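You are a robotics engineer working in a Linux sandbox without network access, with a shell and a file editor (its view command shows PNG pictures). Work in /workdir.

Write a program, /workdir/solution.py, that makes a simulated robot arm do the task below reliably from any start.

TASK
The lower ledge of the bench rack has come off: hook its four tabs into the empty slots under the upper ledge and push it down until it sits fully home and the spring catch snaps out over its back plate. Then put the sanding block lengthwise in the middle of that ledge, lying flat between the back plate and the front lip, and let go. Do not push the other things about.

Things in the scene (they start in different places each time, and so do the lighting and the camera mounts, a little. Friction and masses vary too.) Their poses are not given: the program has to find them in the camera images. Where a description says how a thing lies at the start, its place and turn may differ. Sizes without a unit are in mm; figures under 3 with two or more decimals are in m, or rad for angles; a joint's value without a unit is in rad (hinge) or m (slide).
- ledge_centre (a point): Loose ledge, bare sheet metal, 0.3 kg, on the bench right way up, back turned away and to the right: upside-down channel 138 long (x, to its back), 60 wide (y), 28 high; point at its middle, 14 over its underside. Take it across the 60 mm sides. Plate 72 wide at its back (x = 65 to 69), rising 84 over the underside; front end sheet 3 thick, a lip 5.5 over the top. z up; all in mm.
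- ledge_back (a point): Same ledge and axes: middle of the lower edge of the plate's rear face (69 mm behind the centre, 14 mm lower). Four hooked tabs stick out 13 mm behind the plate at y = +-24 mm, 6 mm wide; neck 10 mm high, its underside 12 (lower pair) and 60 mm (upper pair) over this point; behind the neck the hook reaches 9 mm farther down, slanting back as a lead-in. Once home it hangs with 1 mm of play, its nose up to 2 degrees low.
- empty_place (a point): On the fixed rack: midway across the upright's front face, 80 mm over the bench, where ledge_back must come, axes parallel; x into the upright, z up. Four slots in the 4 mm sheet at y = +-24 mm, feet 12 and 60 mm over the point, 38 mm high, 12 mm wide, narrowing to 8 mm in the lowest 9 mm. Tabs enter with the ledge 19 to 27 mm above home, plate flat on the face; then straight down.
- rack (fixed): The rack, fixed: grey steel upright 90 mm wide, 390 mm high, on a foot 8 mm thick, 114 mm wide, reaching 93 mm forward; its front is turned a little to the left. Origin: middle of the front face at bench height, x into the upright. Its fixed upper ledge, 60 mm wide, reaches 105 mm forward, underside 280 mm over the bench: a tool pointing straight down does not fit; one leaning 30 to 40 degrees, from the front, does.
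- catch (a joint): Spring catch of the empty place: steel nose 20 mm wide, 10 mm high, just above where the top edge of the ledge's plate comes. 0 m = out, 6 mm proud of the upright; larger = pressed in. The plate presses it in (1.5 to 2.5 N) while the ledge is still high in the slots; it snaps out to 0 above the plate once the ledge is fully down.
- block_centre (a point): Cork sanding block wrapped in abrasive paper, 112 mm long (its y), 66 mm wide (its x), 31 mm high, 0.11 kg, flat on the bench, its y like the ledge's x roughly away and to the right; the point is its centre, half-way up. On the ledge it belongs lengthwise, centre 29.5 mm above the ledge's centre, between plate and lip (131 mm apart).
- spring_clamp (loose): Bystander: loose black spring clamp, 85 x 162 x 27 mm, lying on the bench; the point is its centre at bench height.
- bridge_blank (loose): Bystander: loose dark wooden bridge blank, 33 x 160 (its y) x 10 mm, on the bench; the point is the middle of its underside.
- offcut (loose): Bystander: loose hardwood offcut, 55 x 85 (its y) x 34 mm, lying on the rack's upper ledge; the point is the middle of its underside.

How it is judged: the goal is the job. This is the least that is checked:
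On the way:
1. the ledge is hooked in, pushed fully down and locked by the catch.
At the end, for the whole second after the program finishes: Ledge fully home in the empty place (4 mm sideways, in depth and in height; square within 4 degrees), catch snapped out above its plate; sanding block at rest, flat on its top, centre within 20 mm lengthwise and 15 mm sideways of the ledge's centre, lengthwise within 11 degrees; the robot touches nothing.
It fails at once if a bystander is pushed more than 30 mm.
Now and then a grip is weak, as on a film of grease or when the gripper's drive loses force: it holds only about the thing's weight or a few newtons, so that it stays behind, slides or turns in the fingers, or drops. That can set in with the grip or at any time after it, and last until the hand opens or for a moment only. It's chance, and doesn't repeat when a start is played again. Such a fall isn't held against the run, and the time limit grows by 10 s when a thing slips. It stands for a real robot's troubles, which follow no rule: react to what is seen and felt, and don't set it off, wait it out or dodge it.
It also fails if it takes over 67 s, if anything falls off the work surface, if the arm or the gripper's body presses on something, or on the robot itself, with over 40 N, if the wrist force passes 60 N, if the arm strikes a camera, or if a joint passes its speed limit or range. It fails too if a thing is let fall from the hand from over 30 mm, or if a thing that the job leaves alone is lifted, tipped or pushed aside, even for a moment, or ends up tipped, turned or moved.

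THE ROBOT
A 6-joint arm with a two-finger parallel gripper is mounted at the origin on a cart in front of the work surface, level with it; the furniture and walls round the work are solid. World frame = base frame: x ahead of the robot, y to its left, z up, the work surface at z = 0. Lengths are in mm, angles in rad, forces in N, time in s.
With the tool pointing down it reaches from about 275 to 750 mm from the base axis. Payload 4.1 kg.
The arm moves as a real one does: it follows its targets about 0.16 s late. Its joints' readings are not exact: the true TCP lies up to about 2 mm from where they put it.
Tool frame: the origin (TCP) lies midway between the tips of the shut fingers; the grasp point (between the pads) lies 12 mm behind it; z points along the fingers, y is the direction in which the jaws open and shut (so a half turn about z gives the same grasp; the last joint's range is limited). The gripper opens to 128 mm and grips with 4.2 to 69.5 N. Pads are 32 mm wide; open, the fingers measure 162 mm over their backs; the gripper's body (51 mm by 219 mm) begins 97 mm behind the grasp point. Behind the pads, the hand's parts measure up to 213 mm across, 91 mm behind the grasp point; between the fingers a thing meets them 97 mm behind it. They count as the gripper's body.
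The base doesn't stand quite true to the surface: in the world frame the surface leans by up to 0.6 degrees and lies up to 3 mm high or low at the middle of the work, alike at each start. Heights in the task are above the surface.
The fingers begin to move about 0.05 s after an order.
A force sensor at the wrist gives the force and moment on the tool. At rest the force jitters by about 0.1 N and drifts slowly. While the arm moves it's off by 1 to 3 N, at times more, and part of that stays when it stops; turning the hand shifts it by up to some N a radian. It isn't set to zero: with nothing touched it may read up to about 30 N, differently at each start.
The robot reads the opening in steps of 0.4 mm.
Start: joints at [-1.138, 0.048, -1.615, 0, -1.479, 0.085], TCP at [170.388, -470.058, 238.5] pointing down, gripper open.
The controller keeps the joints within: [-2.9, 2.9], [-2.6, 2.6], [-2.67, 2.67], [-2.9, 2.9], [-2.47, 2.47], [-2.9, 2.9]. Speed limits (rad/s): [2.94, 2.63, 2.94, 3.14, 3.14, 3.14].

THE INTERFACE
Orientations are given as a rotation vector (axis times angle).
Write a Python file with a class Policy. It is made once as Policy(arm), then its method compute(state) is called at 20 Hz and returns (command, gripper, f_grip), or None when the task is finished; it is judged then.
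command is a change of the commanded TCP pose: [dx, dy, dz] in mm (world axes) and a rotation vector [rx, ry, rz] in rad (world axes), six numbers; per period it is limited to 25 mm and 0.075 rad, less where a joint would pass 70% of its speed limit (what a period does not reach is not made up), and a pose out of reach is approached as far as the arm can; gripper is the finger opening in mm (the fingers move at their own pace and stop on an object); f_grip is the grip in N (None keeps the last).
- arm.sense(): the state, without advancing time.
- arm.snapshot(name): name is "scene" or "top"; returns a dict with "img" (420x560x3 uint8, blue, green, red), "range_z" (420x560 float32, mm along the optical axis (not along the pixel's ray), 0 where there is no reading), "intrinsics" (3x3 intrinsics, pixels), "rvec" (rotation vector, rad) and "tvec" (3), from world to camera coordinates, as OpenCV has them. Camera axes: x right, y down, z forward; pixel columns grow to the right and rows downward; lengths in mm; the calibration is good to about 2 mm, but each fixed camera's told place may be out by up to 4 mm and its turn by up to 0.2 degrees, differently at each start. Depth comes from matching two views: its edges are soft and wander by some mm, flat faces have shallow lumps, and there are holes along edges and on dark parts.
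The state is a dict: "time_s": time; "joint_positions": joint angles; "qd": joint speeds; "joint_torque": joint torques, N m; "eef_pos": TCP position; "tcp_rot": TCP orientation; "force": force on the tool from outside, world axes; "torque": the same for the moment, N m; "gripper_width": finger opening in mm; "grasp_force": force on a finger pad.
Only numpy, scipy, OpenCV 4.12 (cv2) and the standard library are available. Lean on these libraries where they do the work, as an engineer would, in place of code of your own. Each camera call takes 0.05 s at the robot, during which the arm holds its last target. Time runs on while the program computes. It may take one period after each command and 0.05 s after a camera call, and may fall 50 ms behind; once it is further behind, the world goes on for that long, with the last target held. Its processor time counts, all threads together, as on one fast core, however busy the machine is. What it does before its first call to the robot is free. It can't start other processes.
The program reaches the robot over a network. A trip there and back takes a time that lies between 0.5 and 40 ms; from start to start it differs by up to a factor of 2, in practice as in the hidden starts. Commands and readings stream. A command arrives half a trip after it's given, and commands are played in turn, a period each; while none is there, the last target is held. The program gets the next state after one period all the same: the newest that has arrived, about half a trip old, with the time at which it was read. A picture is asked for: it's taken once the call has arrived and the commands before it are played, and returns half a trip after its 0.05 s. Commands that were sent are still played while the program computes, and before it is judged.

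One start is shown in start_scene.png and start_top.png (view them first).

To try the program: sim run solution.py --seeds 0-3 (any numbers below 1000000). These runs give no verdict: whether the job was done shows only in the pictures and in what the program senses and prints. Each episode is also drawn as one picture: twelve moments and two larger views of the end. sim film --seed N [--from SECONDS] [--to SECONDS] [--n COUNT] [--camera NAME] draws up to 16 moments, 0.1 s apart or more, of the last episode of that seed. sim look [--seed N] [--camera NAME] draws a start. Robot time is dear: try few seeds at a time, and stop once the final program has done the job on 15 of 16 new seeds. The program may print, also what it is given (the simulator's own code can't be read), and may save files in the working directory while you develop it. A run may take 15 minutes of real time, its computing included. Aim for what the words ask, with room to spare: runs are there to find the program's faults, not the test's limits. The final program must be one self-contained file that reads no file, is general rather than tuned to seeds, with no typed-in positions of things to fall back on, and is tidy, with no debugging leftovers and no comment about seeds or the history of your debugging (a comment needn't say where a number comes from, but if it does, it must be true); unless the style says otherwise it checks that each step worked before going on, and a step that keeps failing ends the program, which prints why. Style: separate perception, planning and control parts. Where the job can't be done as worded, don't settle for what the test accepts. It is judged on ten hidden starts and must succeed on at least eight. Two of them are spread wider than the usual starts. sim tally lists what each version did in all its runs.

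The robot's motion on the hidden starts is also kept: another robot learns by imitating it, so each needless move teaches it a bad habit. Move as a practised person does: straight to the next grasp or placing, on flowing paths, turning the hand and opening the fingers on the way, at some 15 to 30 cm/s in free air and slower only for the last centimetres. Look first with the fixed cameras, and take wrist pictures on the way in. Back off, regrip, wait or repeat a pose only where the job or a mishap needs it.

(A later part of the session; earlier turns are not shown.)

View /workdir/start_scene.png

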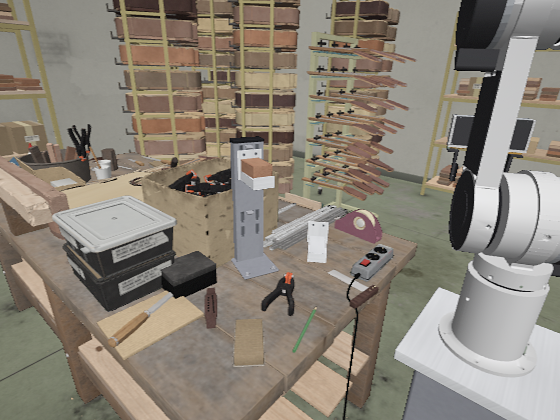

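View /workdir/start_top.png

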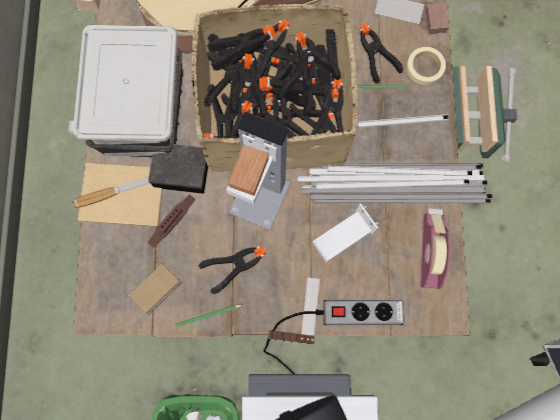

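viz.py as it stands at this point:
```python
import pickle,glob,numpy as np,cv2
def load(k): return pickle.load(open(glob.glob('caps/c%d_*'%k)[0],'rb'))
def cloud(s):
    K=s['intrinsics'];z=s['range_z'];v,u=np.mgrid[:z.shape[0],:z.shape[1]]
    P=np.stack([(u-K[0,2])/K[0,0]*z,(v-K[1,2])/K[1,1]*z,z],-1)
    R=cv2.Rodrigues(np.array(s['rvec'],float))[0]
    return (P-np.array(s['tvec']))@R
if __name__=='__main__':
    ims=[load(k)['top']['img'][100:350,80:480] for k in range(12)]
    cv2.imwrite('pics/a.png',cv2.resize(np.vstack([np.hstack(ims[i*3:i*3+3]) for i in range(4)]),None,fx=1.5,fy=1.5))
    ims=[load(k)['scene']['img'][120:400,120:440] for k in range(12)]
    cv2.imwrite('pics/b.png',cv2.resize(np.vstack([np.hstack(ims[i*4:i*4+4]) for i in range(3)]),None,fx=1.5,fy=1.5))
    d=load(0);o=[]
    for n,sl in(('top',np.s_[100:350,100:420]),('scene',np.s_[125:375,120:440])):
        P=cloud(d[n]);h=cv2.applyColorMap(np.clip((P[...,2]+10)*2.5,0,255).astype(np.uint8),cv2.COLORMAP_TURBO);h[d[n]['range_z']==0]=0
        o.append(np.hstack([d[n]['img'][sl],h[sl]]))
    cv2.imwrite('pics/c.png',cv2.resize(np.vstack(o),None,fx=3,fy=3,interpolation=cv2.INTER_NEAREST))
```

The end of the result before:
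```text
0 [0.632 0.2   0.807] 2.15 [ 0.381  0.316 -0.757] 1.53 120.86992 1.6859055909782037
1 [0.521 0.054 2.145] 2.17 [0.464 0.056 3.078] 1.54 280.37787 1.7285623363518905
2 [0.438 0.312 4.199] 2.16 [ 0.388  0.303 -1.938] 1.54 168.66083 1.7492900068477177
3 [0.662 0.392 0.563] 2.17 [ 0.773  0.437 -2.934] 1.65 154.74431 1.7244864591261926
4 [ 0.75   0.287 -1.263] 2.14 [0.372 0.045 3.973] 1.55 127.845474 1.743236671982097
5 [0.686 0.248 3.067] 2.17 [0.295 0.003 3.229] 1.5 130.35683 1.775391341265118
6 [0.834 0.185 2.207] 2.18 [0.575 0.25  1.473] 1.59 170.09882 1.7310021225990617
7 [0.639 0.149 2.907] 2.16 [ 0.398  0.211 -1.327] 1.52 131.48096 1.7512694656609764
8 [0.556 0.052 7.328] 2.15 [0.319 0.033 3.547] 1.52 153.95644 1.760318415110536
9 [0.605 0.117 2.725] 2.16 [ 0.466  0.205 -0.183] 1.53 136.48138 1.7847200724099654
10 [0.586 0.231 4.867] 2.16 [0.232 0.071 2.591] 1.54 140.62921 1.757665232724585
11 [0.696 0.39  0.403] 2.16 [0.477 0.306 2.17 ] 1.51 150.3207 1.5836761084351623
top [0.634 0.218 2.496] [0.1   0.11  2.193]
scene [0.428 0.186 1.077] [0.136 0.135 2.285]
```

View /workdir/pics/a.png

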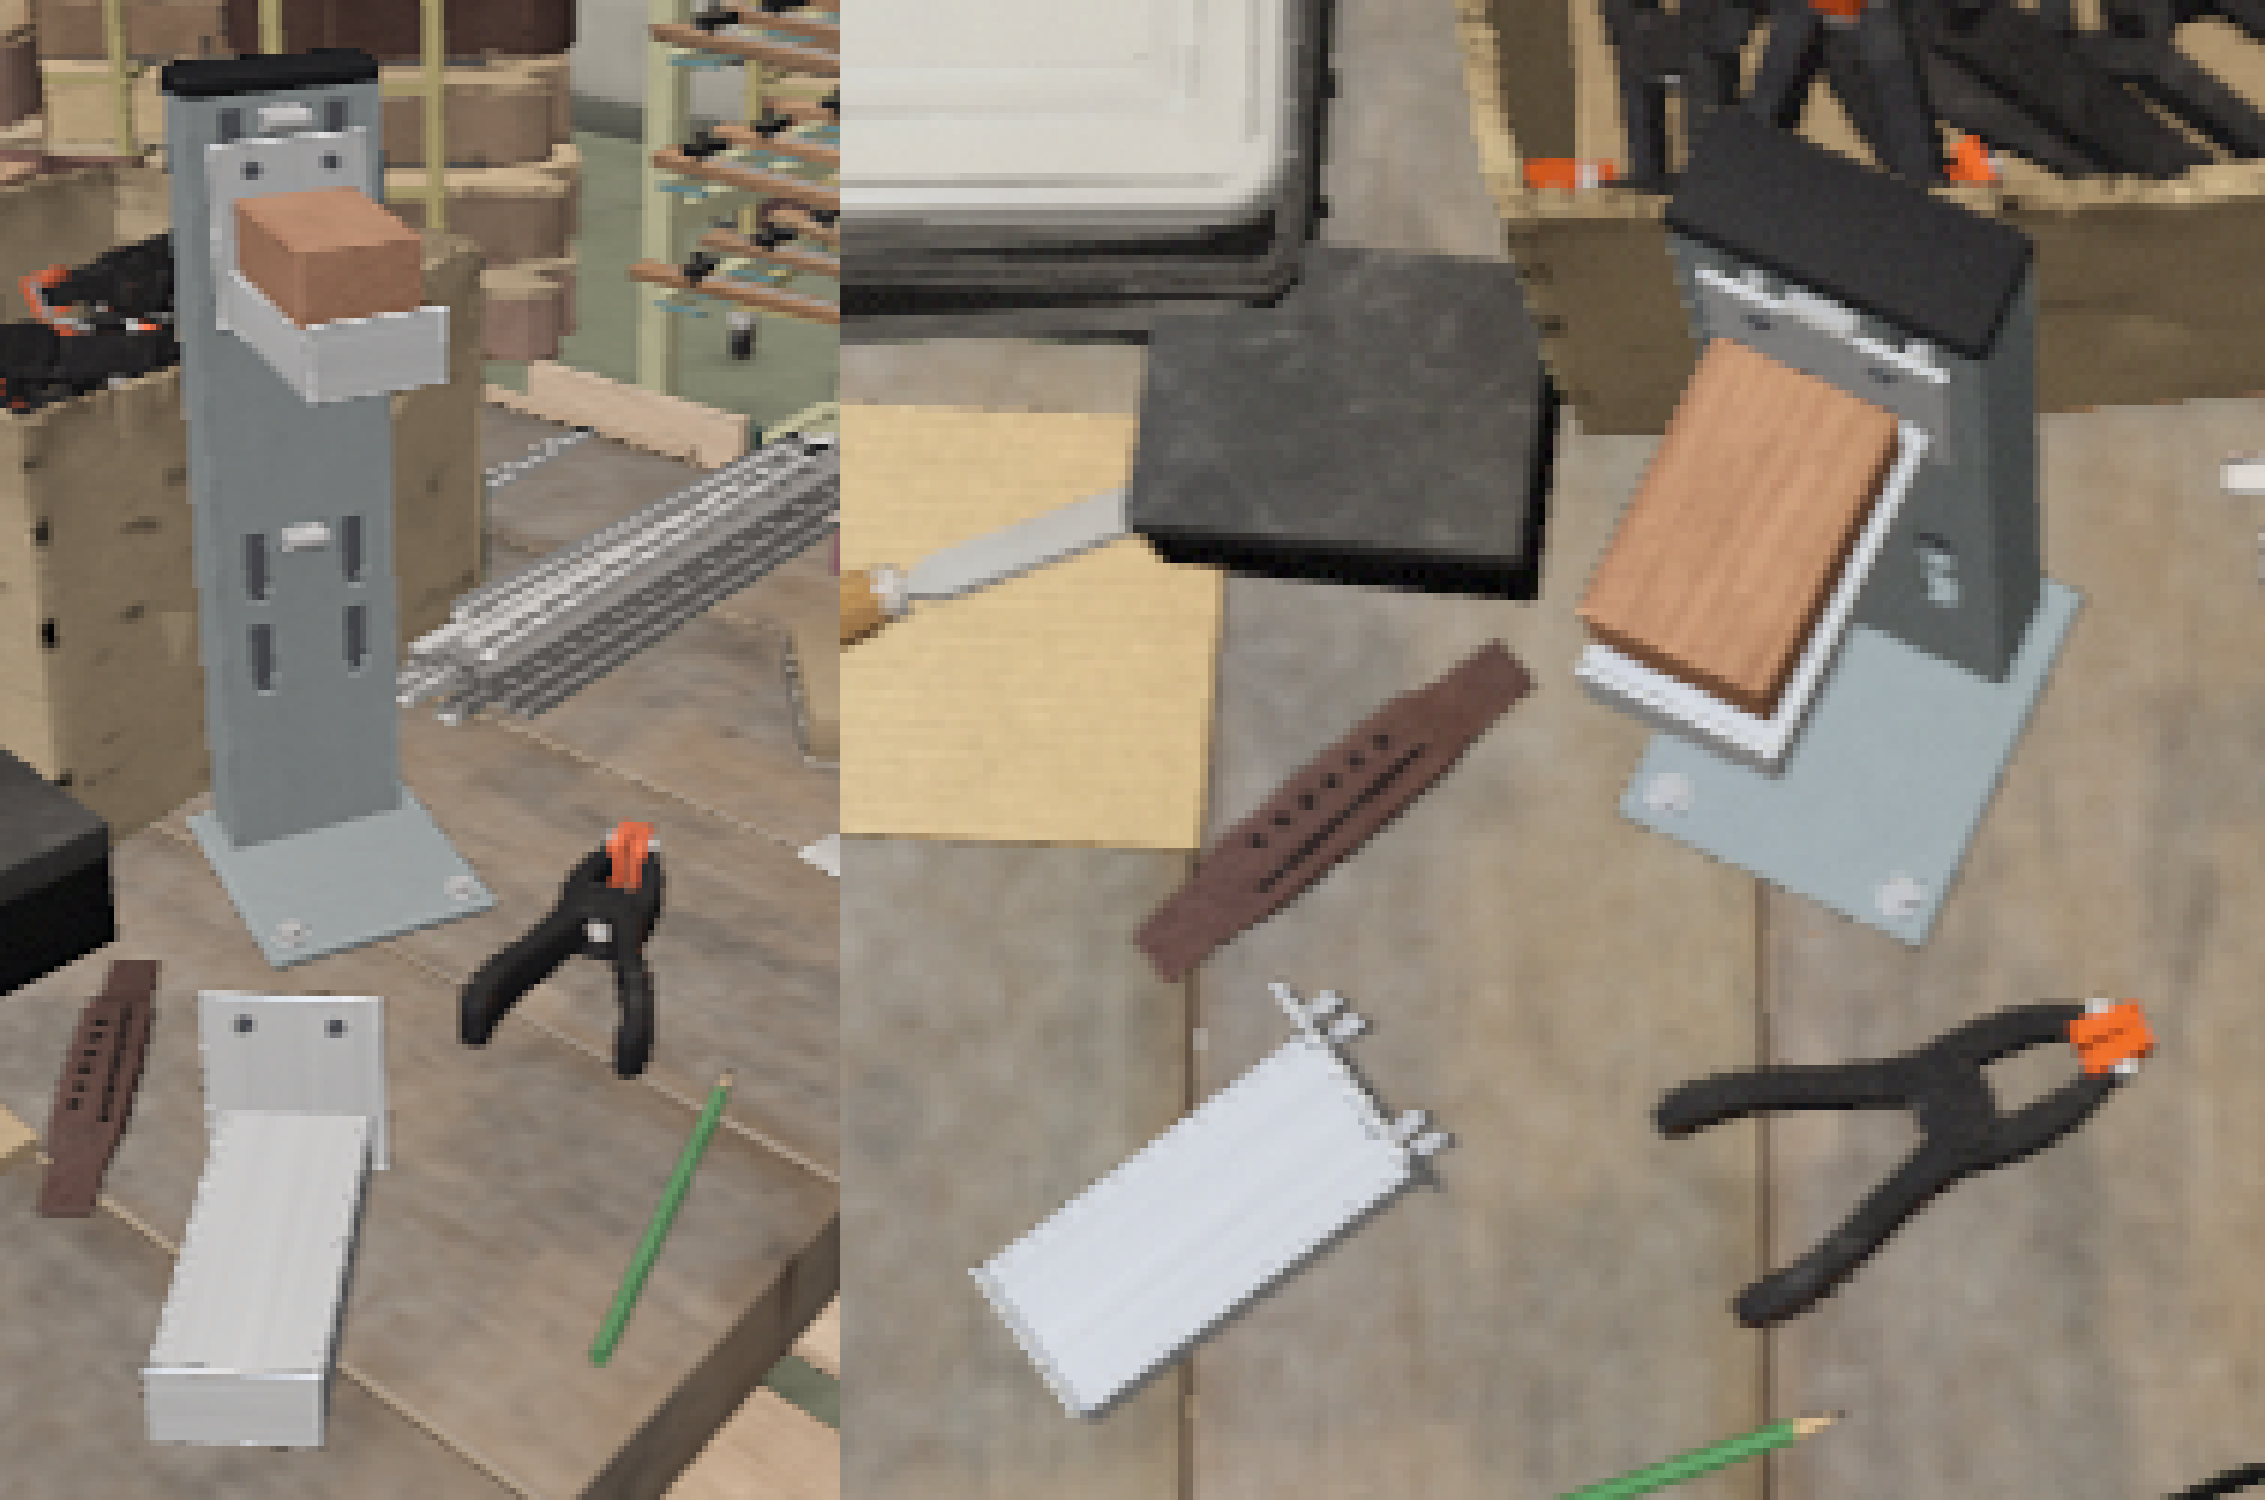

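```bash
cd /workdir; mkdir -p src; cat > src/a_head.py <<'E'
"""Hook the loose ledge into the bench rack, then lay the sanding block on it.

Parts: geometry (frames and part models), perception (pictures to poses), planning (poses to
paths), control (paths and guarded contact moves) and the task that strings them together.
Units are mm, rad, N and s. A pose is a 4x4 matrix, in the world frame unless its name says otherwise.
"""
import itertools

import cv2
import numpy as np
from scipy.interpolate import BSpline
from scipy.spatial.transform import Rotation

cv2.setNumThreads(1)


class Failure(Exception):
    """The job cannot go on; the message says why."""


# ======================================================================================
# Geometry
# ======================================================================================

def pose(position=(0, 0, 0), rotvec=(0, 0, 0)):
    T = np.eye(4)
    T[:3, :3] = Rotation.from_rotvec(np.array(rotvec, float).ravel()).as_matrix()
    T[:3, 3] = np.ravel(position)
    return T


def shift(x=0.0, y=0.0, z=0.0):
    return pose((x, y, z))


def inv(T):
    return np.linalg.inv(T)


def apply(T, points):
    return np.asarray(points) @ T[:3, :3].T + T[:3, 3]


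def rotvec_of(T):
    return Rotation.from_matrix(T[:3, :3]).as_rotvec()


def offset(frame, T):
    """Position and rotation vector of T, seen from frame."""
    local = inv(frame) @ T
    return local[:3, 3], rotvec_of(local)


def moved(T, vector):
    """T displaced by a world vector."""
    return shift(*vector) @ T


class Shape:
    """A part as boxes, sampled on its faces (for depth) and on its crisp edges (for colour)."""

    def __init__(self, boxes, edges, faces):
        self.boxes = np.array(boxes, float)
        points, tangents = [], []
        for a, b in np.array(edges, float):
            length = np.linalg.norm(b - a)
            count = max(1, int(length / 6))
            points.append(a + np.outer((np.arange(count) + 0.5) / count, b - a))
            tangents.append(np.tile((b - a) / length, (count, 1)))
        self.edge_points, self.edge_tangents = np.vstack(points), np.vstack(tangents)
        points, normals = [], []
        for low, high, normal in faces:
            axes = [np.linspace(l, h, int((h - l) / 5) + 1) for l, h in zip(low, high)]
            points.append(np.array(list(itertools.product(*axes))))
            normals.append(np.tile(normal, (len(points[-1]), 1)))
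        self.face_points, self.face_normals = np.vstack(points), np.vstack(normals).astype(float)

    def exposed(self, points, eye):
        """Which points have a line to the eye that misses the part's own boxes."""
        ray = (eye - points)[:, None, :] + 1e-9
        a = (self.boxes[:, 0] + 0.2 - points[:, None, :]) / ray
        b = (self.boxes[:, 1] - 0.2 - points[:, None, :]) / ray
        enter, leave = np.minimum(a, b).max(2), np.maximum(a, b).min(2)
        return ~((enter < leave) & (leave > 0)).any(1)


def mirrored(edges):
    """The edges and their mirror images in the plane y = 0."""
    return list(edges) + [np.array(edge) * (1, -1, 1) for edge in edges]


# Ledge frame: middle of the lower edge of the plate's rear face, x to the back, z up.
LEDGE_WIDTH, LEDGE_TOP = 60.0, 28.0
LEDGE_CENTRE_X = -69.0
LEDGE = Shape(
    boxes=[[(-138, -30, 0), (-4, 30, 28)], [(-138, -30, 0), (-135, 30, 33.5)], [(-4, -36, 0), (0, 36, 84)]],
    edges=mirrored([[(-130, 30, 28), (-10, 30, 28)], [(-138, 30, 3), (-138, 30, 31)],
                    [(-3, 36, 34), (-3, 36, 80)]])
    + [[(-138, -26, 0), (-138, 26, 0)], [(-1, -32, 84), (-1, 32, 84)], [(-4, -26, 28), (-4, 26, 28)]],
    faces=[((-122, -20, 28), (-18, 20, 28), (0, 0, 1)), ((-138, -20, 10), (-138, 20, 22), (-1, 0, 0)),
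           ((-4, -25, 40), (-4, 25, 72), (-1, 0, 0))])

# Block frame: middle of the underside, x along its length, z up.
BLOCK_WIDTH, BLOCK_TOP = 66.0, 31.0
BLOCK = Shape(
    boxes=[[(-56, -33, 0), (56, 33, 31)]],
    edges=mirrored([[(-50, 33, 31), (50, 33, 31)]])
    + [[(x, -28, 31), (x, 28, 31)] for x in (-56, 56)],
    faces=[((-46, -23, 31), (46, 23, 31), (0, 0, 1))]
    + [((56 * s, -22, 10), (56 * s, 22, 21), (s, 0, 0)) for s in (-1, 1)])

# Rack frame: middle of the upright's front face at bench height, x into the upright, z up.
HOME_HEIGHT = 80.0
RACK = Shape(
    boxes=[[(0, -45, 0), (30, 45, 390)], [(-93, -57, 0), (30, 57, 8)], [(-105, -30, 280), (0, 30, 342)]],
    edges=mirrored([[(0, 45, 15), (0, 45, 270)], [(-88, 57, 8), (0, 57, 8)],
                    [(-105, 30, 283), (-105, 30, 310)]]
                   + [[(0, y, foot + 11), (0, y, foot + 36)] for y in (18, 30) for foot in (92, 140)])
    + [[(-93, -52, 8), (-93, 52, 8)], [(0, -40, 8), (0, 40, 8)], [(-105, -26, 280), (-105, 26, 280)]],
    faces=[((0, -34, 22), (0, 34, 80), (-1, 0, 0)), ((0, -34, 190), (0, 34, 260), (-1, 0, 0)),
           ((-105, -20, 290), (-105, 20, 303), (-1, 0, 0))])

E
cat > src/b_perc.py <<'E'

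# ======================================================================================
# Perception
# ======================================================================================

class View:
    """One camera picture. The correction moves the camera from its told pose to a better one."""

    def __init__(self, shot, correction):
        self.image = shot["img"].astype(np.float32)
        self.depth = shot["range_z"]
        self.K = np.array(shot["intrinsics"], float)
        self.camera = correction @ inv(pose(shot["tvec"], shot["rvec"]))
        self.nearest = cv2.erode(np.where(self.depth > 0, self.depth, np.float32(1e5)), np.ones((3, 3)))

    def project(self, points):
        """Pixels and depths of world points."""
        local = apply(inv(self.camera), points)
        return (local @ self.K.T)[:, :2] / local[:, 2:], local[:, 2]

    def pixel_index(self, pixels):
        u, v = np.rint(pixels).astype(int).T
        return v.clip(0, self.depth.shape[0] - 1), u.clip(0, self.depth.shape[1] - 1)

    def lift(self, v, u):
        """World points measured at the given pixels."""
        rays = np.column_stack([u, v, np.ones(len(u))]) @ np.linalg.inv(self.K).T
        return apply(self.camera, rays * self.depth[v, u][:, None])

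    def cloud(self, step=1):
        """World points and colours of the pixels that have a depth."""
        v, u = np.nonzero(self.depth[::step, ::step])
        return self.lift(v * step, u * step), self.image[v * step, u * step]


def edge_terms(view, shape, T, reach):
    """Model edges against the colour steps within reach pixels: points, directions, misses."""
    eye = apply(inv(T), view.camera[:3, 3])
    points = apply(T, shape.edge_points)
    pixels, depth = view.project(points)
    along = view.project(points + shape.edge_tangents @ T[:3, :3].T)[0] - pixels
    scale = np.linalg.norm(along, axis=1)
    keep = (shape.exposed(shape.edge_points, eye) & (scale * depth > 0.3 * view.K[0, 0])
            & (view.nearest[view.pixel_index(pixels)] > depth - 25))
    if not keep.any():
        return np.zeros((0, 3)), np.zeros((0, 3)), np.zeros(0)
    points, pixels, depth, along = points[keep], pixels[keep], depth[keep], along[keep] / scale[keep, None]
    across = along[:, ::-1] * (1, -1)
    steps = np.arange(-reach - 1, reach + 1.01, 0.25)
    profile = 0
    for slide in (-1, 0, 1):
        grid = ((pixels + slide * along)[:, None] + steps[:, None] * across[:, None]).astype(np.float32)
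        profile = profile + cv2.remap(view.image, grid, None, cv2.INTER_CUBIC) / 3
    contrast = np.linalg.norm(profile[:, 4:] - profile[:, :-4], axis=2)
    steps = steps[2:-2]
    peaks = (contrast[:, 1:-1] >= contrast[:, :-2]) & (contrast[:, 1:-1] >= contrast[:, 2:])
    merit = peaks * np.sqrt(contrast[:, 1:-1]) * np.exp(-0.5 * (steps[1:-1] / reach) ** 2)
    rows, best = np.arange(len(points)), merit.argmax(1) + 1
    left, peak, right = (contrast[rows, best + k] for k in (-1, 0, 1))
    found = steps[best] + 0.125 * (right - left) / np.maximum(2 * peak - left - right, 1e-6)
    keep = (merit.max(1) > 0) & (peak > 8)
    slope = -np.sum(across * (pixels - view.K[:2, 2]), axis=1) / view.K[0, 0]
    directions = np.column_stack([across, slope]) @ view.camera[:3, :3].T
    return points[keep], directions[keep], (found * depth / view.K[0, 0])[keep]


def face_terms(view, shape, T, reach):
    """Model faces against the depths within reach mm: points, normals, misses."""
    sight = apply(inv(T), view.camera[:3, 3]) - shape.face_points
    facing = np.sum(sight * shape.face_normals, axis=1) / np.linalg.norm(sight, axis=1)
    keep = (facing > 0.25) & shape.exposed(shape.face_points, apply(inv(T), view.camera[:3, 3]))
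    points, normals = apply(T, shape.face_points[keep]), shape.face_normals[keep] @ T[:3, :3].T
    gap = view.lift(*view.pixel_index(view.project(points)[0])) - points
    keep = np.linalg.norm(gap, axis=1) < reach
    return points[keep], normals[keep], np.sum(gap * normals, axis=1)[keep]


ON_BENCH = (10, 10, 0.01, 1e-5, 1e-5, 0.1)     # how far a first guess may be out: x, y, z, turns
ANY_WAY = (10, 10, 10, 0.1, 0.1, 0.1)


def fit(views, shape, guess, spread, reaches=(4, 3, 2, 1.5, 1.5)):
    """Refine a pose by robust Gauss-Newton steps on edges and depth."""
    T, prior = guess, np.diag(1 / np.square(spread))
    for reach in reaches:
        H, g = prior.copy(), -prior @ np.concatenate(offset(guess, T))
        for view in views:
            for (points, directions, miss), sigma in ((edge_terms(view, shape, T, reach), 1.0),
                                                      (face_terms(view, shape, T, 8 * reach), 3.0)):
                points, directions = apply(inv(T), points), directions @ T[:3, :3]
                J = np.hstack([directions, np.cross(points, directions)])
                weight = 1 / sigma ** 2 / (1 + (miss / (sigma * reach ** 1.5)) ** 2) ** 2
                H += J.T @ (J * weight[:, None])
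                g += J.T @ (miss * weight)
        step = np.linalg.solve(H, g)
        T = T @ pose(step[:3], step[3:])
    return T


def bench_plane(view):
    """Frame of the dominant level plane within the arm's reach."""
    points = view.cloud(3)[0]
    reach = np.hypot(points[:, 0], points[:, 1])
    points = points[(points[:, 0] > 250) & (reach < 800) & (np.abs(points[:, 2]) < 15)]
    A, inliers = np.column_stack([points[:, :2], np.ones(len(points))]), slice(None)
    for band in (8, 5, 4, 4):
        plane = np.linalg.lstsq(A[inliers], points[inliers, 2], rcond=None)[0]
        inliers = np.abs(points[:, 2] - A @ plane) < band
    return plane


def plane_frame(plane):
    return pose((0, 0, plane[2]), (plane[1], -plane[0], 0))


def rough_rack(top, scene, bench):
    """The rack is the tallest thing on the bench, and its upper ledge shows where it faces."""
    points = apply(inv(bench), top.cloud()[0])
    points = points[(points[:, 0] > 300) & (np.hypot(points[:, 0], points[:, 1]) < 900)]
    cap = points[np.abs(points[:, 2] - 392) < 12, :2]
    if len(cap) < 50:
        raise Failure("the rack is not in view")
    cap = np.median(cap, axis=0)
    near = np.linalg.norm(points[:, :2] - cap, axis=1) < 130
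    inward = cap - points[near & (np.abs(points[:, 2] - 328) < 28), :2].mean(0)
    T = bench @ pose((*cap, 0), (0, 0, np.arctan2(inward[1], inward[0]))) @ shift(x=-16)
    points = scene.cloud()[0]
    for band in (14, 5, 5):
        local = apply(inv(T), points)
        face = local[(np.abs(local[:, 0]) < band) & (np.abs(local[:, 1]) < 65)
                     & (np.abs(local[:, 2] - 170) < 80)]
        if len(face) < 100:
            raise Failure("the rack's front face is not in view")
        middle = np.percentile(face[:, 1], (10, 90)).mean()
        face = face[np.abs(face[:, 1] - middle) < 35]
        slope, depth = np.polyfit(face[:, 1] - middle, face[:, 0], 1)
        T = T @ pose((depth, middle, 0), (0, 0, -np.arctan(slope)))
    return T


class BenchMap:
    """Height and colour saturation of the bench within reach, seen from straight above."""
    CELL, CORNER, SIZE = 4.0, np.array([200.0, -600.0]), (150, 300)

    def __init__(self, top, bench):
        self.bench = bench
        points, colours = top.cloud()
        points = apply(inv(bench), points)
        cells = np.rint((points[:, :2] - self.CORNER) / self.CELL).astype(int)
        keep = ((cells >= 0) & (cells < self.SIZE)).all(1) & (points[:, 2] < 130)
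        index = np.ravel_multi_index(cells[keep].T, self.SIZE)
        count = np.maximum(np.bincount(index, minlength=np.prod(self.SIZE)), 1)
        warmth = (colours[:, 2] - colours[:, 0]) / (colours.max(1) + 1)
        self.height, self.warmth, self.brightness = (
            (np.bincount(index, values[keep], len(count)) / count).reshape(self.SIZE).astype(np.float32)
            for values in (points[:, 2], warmth, colours.mean(1)))

    def best_rectangle(self, likeness, length, width):
        """Pose and score of the rectangle that is most alike inside and least alike around it."""
        half = int(length / 2 / self.CELL) + 8
        x, y = np.mgrid[-half:half + 1, -half:half + 1] * self.CELL
        best = (-np.inf, None, None)
        for yaw in np.radians(np.arange(-90, 90, 6)):
            out = np.maximum(np.abs(x * np.cos(yaw) + y * np.sin(yaw)) - length / 2,
                             np.abs(y * np.cos(yaw) - x * np.sin(yaw)) - width / 2)
            inside, ring = out < 0, (out > 0) & (out < 12)
            kernel = (inside / inside.sum() - ring / ring.sum()).astype(np.float32)
            _, score, _, cell = cv2.minMaxLoc(cv2.filter2D(likeness.astype(np.float32), -1, kernel))
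            best = max(best, (score, cell[::-1], yaw), key=lambda entry: entry[0])
        score, cell, yaw = best
        return self.bench @ pose((*(self.CORNER + np.array(cell) * self.CELL), 0), (0, 0, yaw)), score

    def rough_ledge(self):
        likeness = (np.abs(self.height - 30) < 10) & (self.warmth < 0.17) & (self.brightness > 110)
        return self.best_rectangle(likeness, 134, LEDGE_WIDTH)

    def rough_block(self):
        likeness = (np.abs(self.height - 32) < 10) & (self.warmth > 0.17) & (self.brightness > 60)
        return self.best_rectangle(likeness, 112, BLOCK_WIDTH)

E
cat > t2.py <<'E'
import time
exec(open('src/a_head.py').read()+open('src/b_perc.py').read())
from viz import load
np.set_printoptions(precision=1,suppress=True,linewidth=200)
def xyw(T): return np.array([T[0,3],T[1,3],np.degrees(np.arctan2(T[1,0],T[0,0]))])
def draw(view,shape,T,sc=7,half=50):
    c=view.project(apply(T,shape.edge_points))[0].mean(0).astype(int)
    im=cv2.getRectSubPix(view.image,(2*half+1,2*half+1),tuple(map(float,c))).astype(np.uint8)
    im=cv2.resize(im,None,fx=sc,fy=sc,interpolation=cv2.INTER_CUBIC)
    p,d,m=edge_terms(view,shape,T,1.5)
    for q,col in((p,(0,0,255)),(p+d*m[:,None],(0,255,0))):
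        for u in view.project(q)[0]:
            cv2.circle(im,tuple(np.rint((u-c+half+.5)*sc-.5).astype(int)),1,col,-1)
    return im
if __name__=='__main__':
  D=[]
  for k in range(12):
    d=load(k);t0=time.process_time()
    V=[View(d[n],np.eye(4)) for n in('top','scene')]
    pl=[bench_plane(v) for v in V];B=plane_frame(np.mean(pl,0))
    V=[View(d[n],B@inv(plane_frame(p))) for n,p in zip(('top','scene'),pl)]
    r0=rough_rack(*V,B);M=BenchMap(V[0],B);l0,sl=M.rough_ledge();b0,sb=M.rough_block();l0=l0@shift(x=71)
    t1=time.process_time()
    res=[[fit([v],s,g,ON_BENCH) for v in V] for s,g in((RACK,r0),(LEDGE,l0),(BLOCK,b0))]
    print(k,'%.2f %.2f %.2f %.2f'%(t1-t0,time.process_time()-t1,sl,sb),*[str(xyw(a))+str(xyw(b)-xyw(a)) for a,b in res],xyw(r0)-xyw(res[0][1]))
    D.append([xyw(b)-xyw(a) for a,b in res])
    if k==3: cv2.imwrite('pics/a.png',np.vstack([np.hstack([draw(v,s,r[i],half=h,sc=sc) for s,r,h,sc in zip((RACK,LEDGE,BLOCK),res,(66,47,47),(5,7,7))]) for i,v in enumerate(V)]))
  D=np.array(D);print(D.mean(0),D.std(0),(D-D[:,:1]).std(0))
E
python3 t2.py
```

View /workdir/pics/a.png

```text
0 0.83 0.03 0.84 0.87 [642.5 152.  -38.7][-6.5 -2.8 -0.3] [531.7 250.3 -51.2][-7.1 -1.8 -0.1] [ 503.6 -144.1  -68.1][-5.6 -4.3  1.6] [1.7 1.1 0.4]
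1 0.79 0.03 0.84 0.84 [649.2 135.1 -31.7][ 1.1  5.9 -0.3] [443.4 360.5 -43.8][ 1.   5.3 -0. ] [539.5 -82.4 -51.2][ 0.3  0.2 -0.7] [1.6 1.8 0.6]
2 0.79 0.03 0.83 0.91 [656.3 162.8 -24.2][ 4.7 -3.3 -0.9] [ 575.7 -150.6  -52.6][ 5.9 -4.5  0.1] [445.1 306.4 -57.7][ 4.8 -6.8 -1.5] [2.1 2.  1.9]
3 0.75 0.03 0.83 0.85 [632.3 146.1 -25.5][-5.4  2.2 -0.9] [476.4 314.1 -54.4][-5.3  3.4  0.4] [ 486.6 -134.7  -51.7][-1.   1.7 -0.8] [2.1 2.7 1.3]
4 0.77 0.03 0.81 0.87 [649.4 127.1 -28.3][ 0.7 -1.7 -1. ] [ 536.6 -155.4  -64.2][ 0.7 -0.8  0.2] [427.1 410.4 -47.8][ 1.4 -0.9 -0.1] [ 2.2  3.  -0.4]
5 0.73 0.04 0.85 0.86 [659.4 137.7 -31.7][ 3.1  2.8 -0.3] [522.6 226.1 -65.3][1.1 1.8 0.4] [ 521.3 -139.4  -76.7][ 3.5 -2.1 -0.2] [2.9 3.6 0.6]
6 0.74 0.03 0.84 0.87 [670.8 140.1 -39.4][ 4.3 -1.2  0.9] [457.7 324.6 -50. ][5.6 3.1 0.3] [533.9 -93.4 -47.6][ 4.9 -3.7  1.3] [ 0.5  0.4 -0.1]
7 0.68 0.03 0.82 0.84 [657.6 155.  -32.1][ 2.2 -1.8 -0.7] [499.5 285.  -44.4][ 0.7  0.1 -0.4] [ 516.6 -106.5  -47.4][ 2.2 -3.3 -1.7] [3.2 3.9 0.6]
8 0.69 0.03 0.87 0.88 [673.  125.9 -36. ][-3.1 -8.  -0.1] [ 564.3 -222.   -57.5][ 1.5 -0.7  0.2] [480.9 288.4 -57.9][ 1.5 -1.5 -4.1] [ 2.1  2.6 -1.4]
9 0.70 0.03 0.88 0.83 [658.5 143.3 -28.8][-4.3  2.  -0.6] [ 548.8 -125.   -54.2][-3.9  1.6  0.5] [455.  315.5 -68.1][-4.9 -2.2 -1.2] [1.4 1.4 1.3]
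10 0.76 0.03 0.88 0.84 [641.4 127.9 -25.9][ 0.5  2.2 -0.4] [ 544.9 -216.1  -67.8][ 4.7 -0.2  0.5] [448.7 285.5 -61.7][3.6 3.4 0.1] [ 2.   2.6 -0.4]
11 0.76 0.04 0.85 0.86 [657.6 153.2 -25.1][-1.9  0.3 -1.1] [ 563.2 -115.3  -44.8][-1.   0.5  0.1] [417.3 331.1 -55.1][-0.9  0.5  0.3] [1.5 2.  1.3]
[[-0.4 -0.3 -0.5]
 [ 0.3  0.7  0.2]
 [ 0.8 -1.6 -0.6]] [[3.6 3.5 0.5]
 [3.9 2.5 0.3]
 [3.3 2.7 1.4]] [[0.  0.  0. ]
 [1.9 2.5 0.5]
 [1.7 3.2 1.4]]
```

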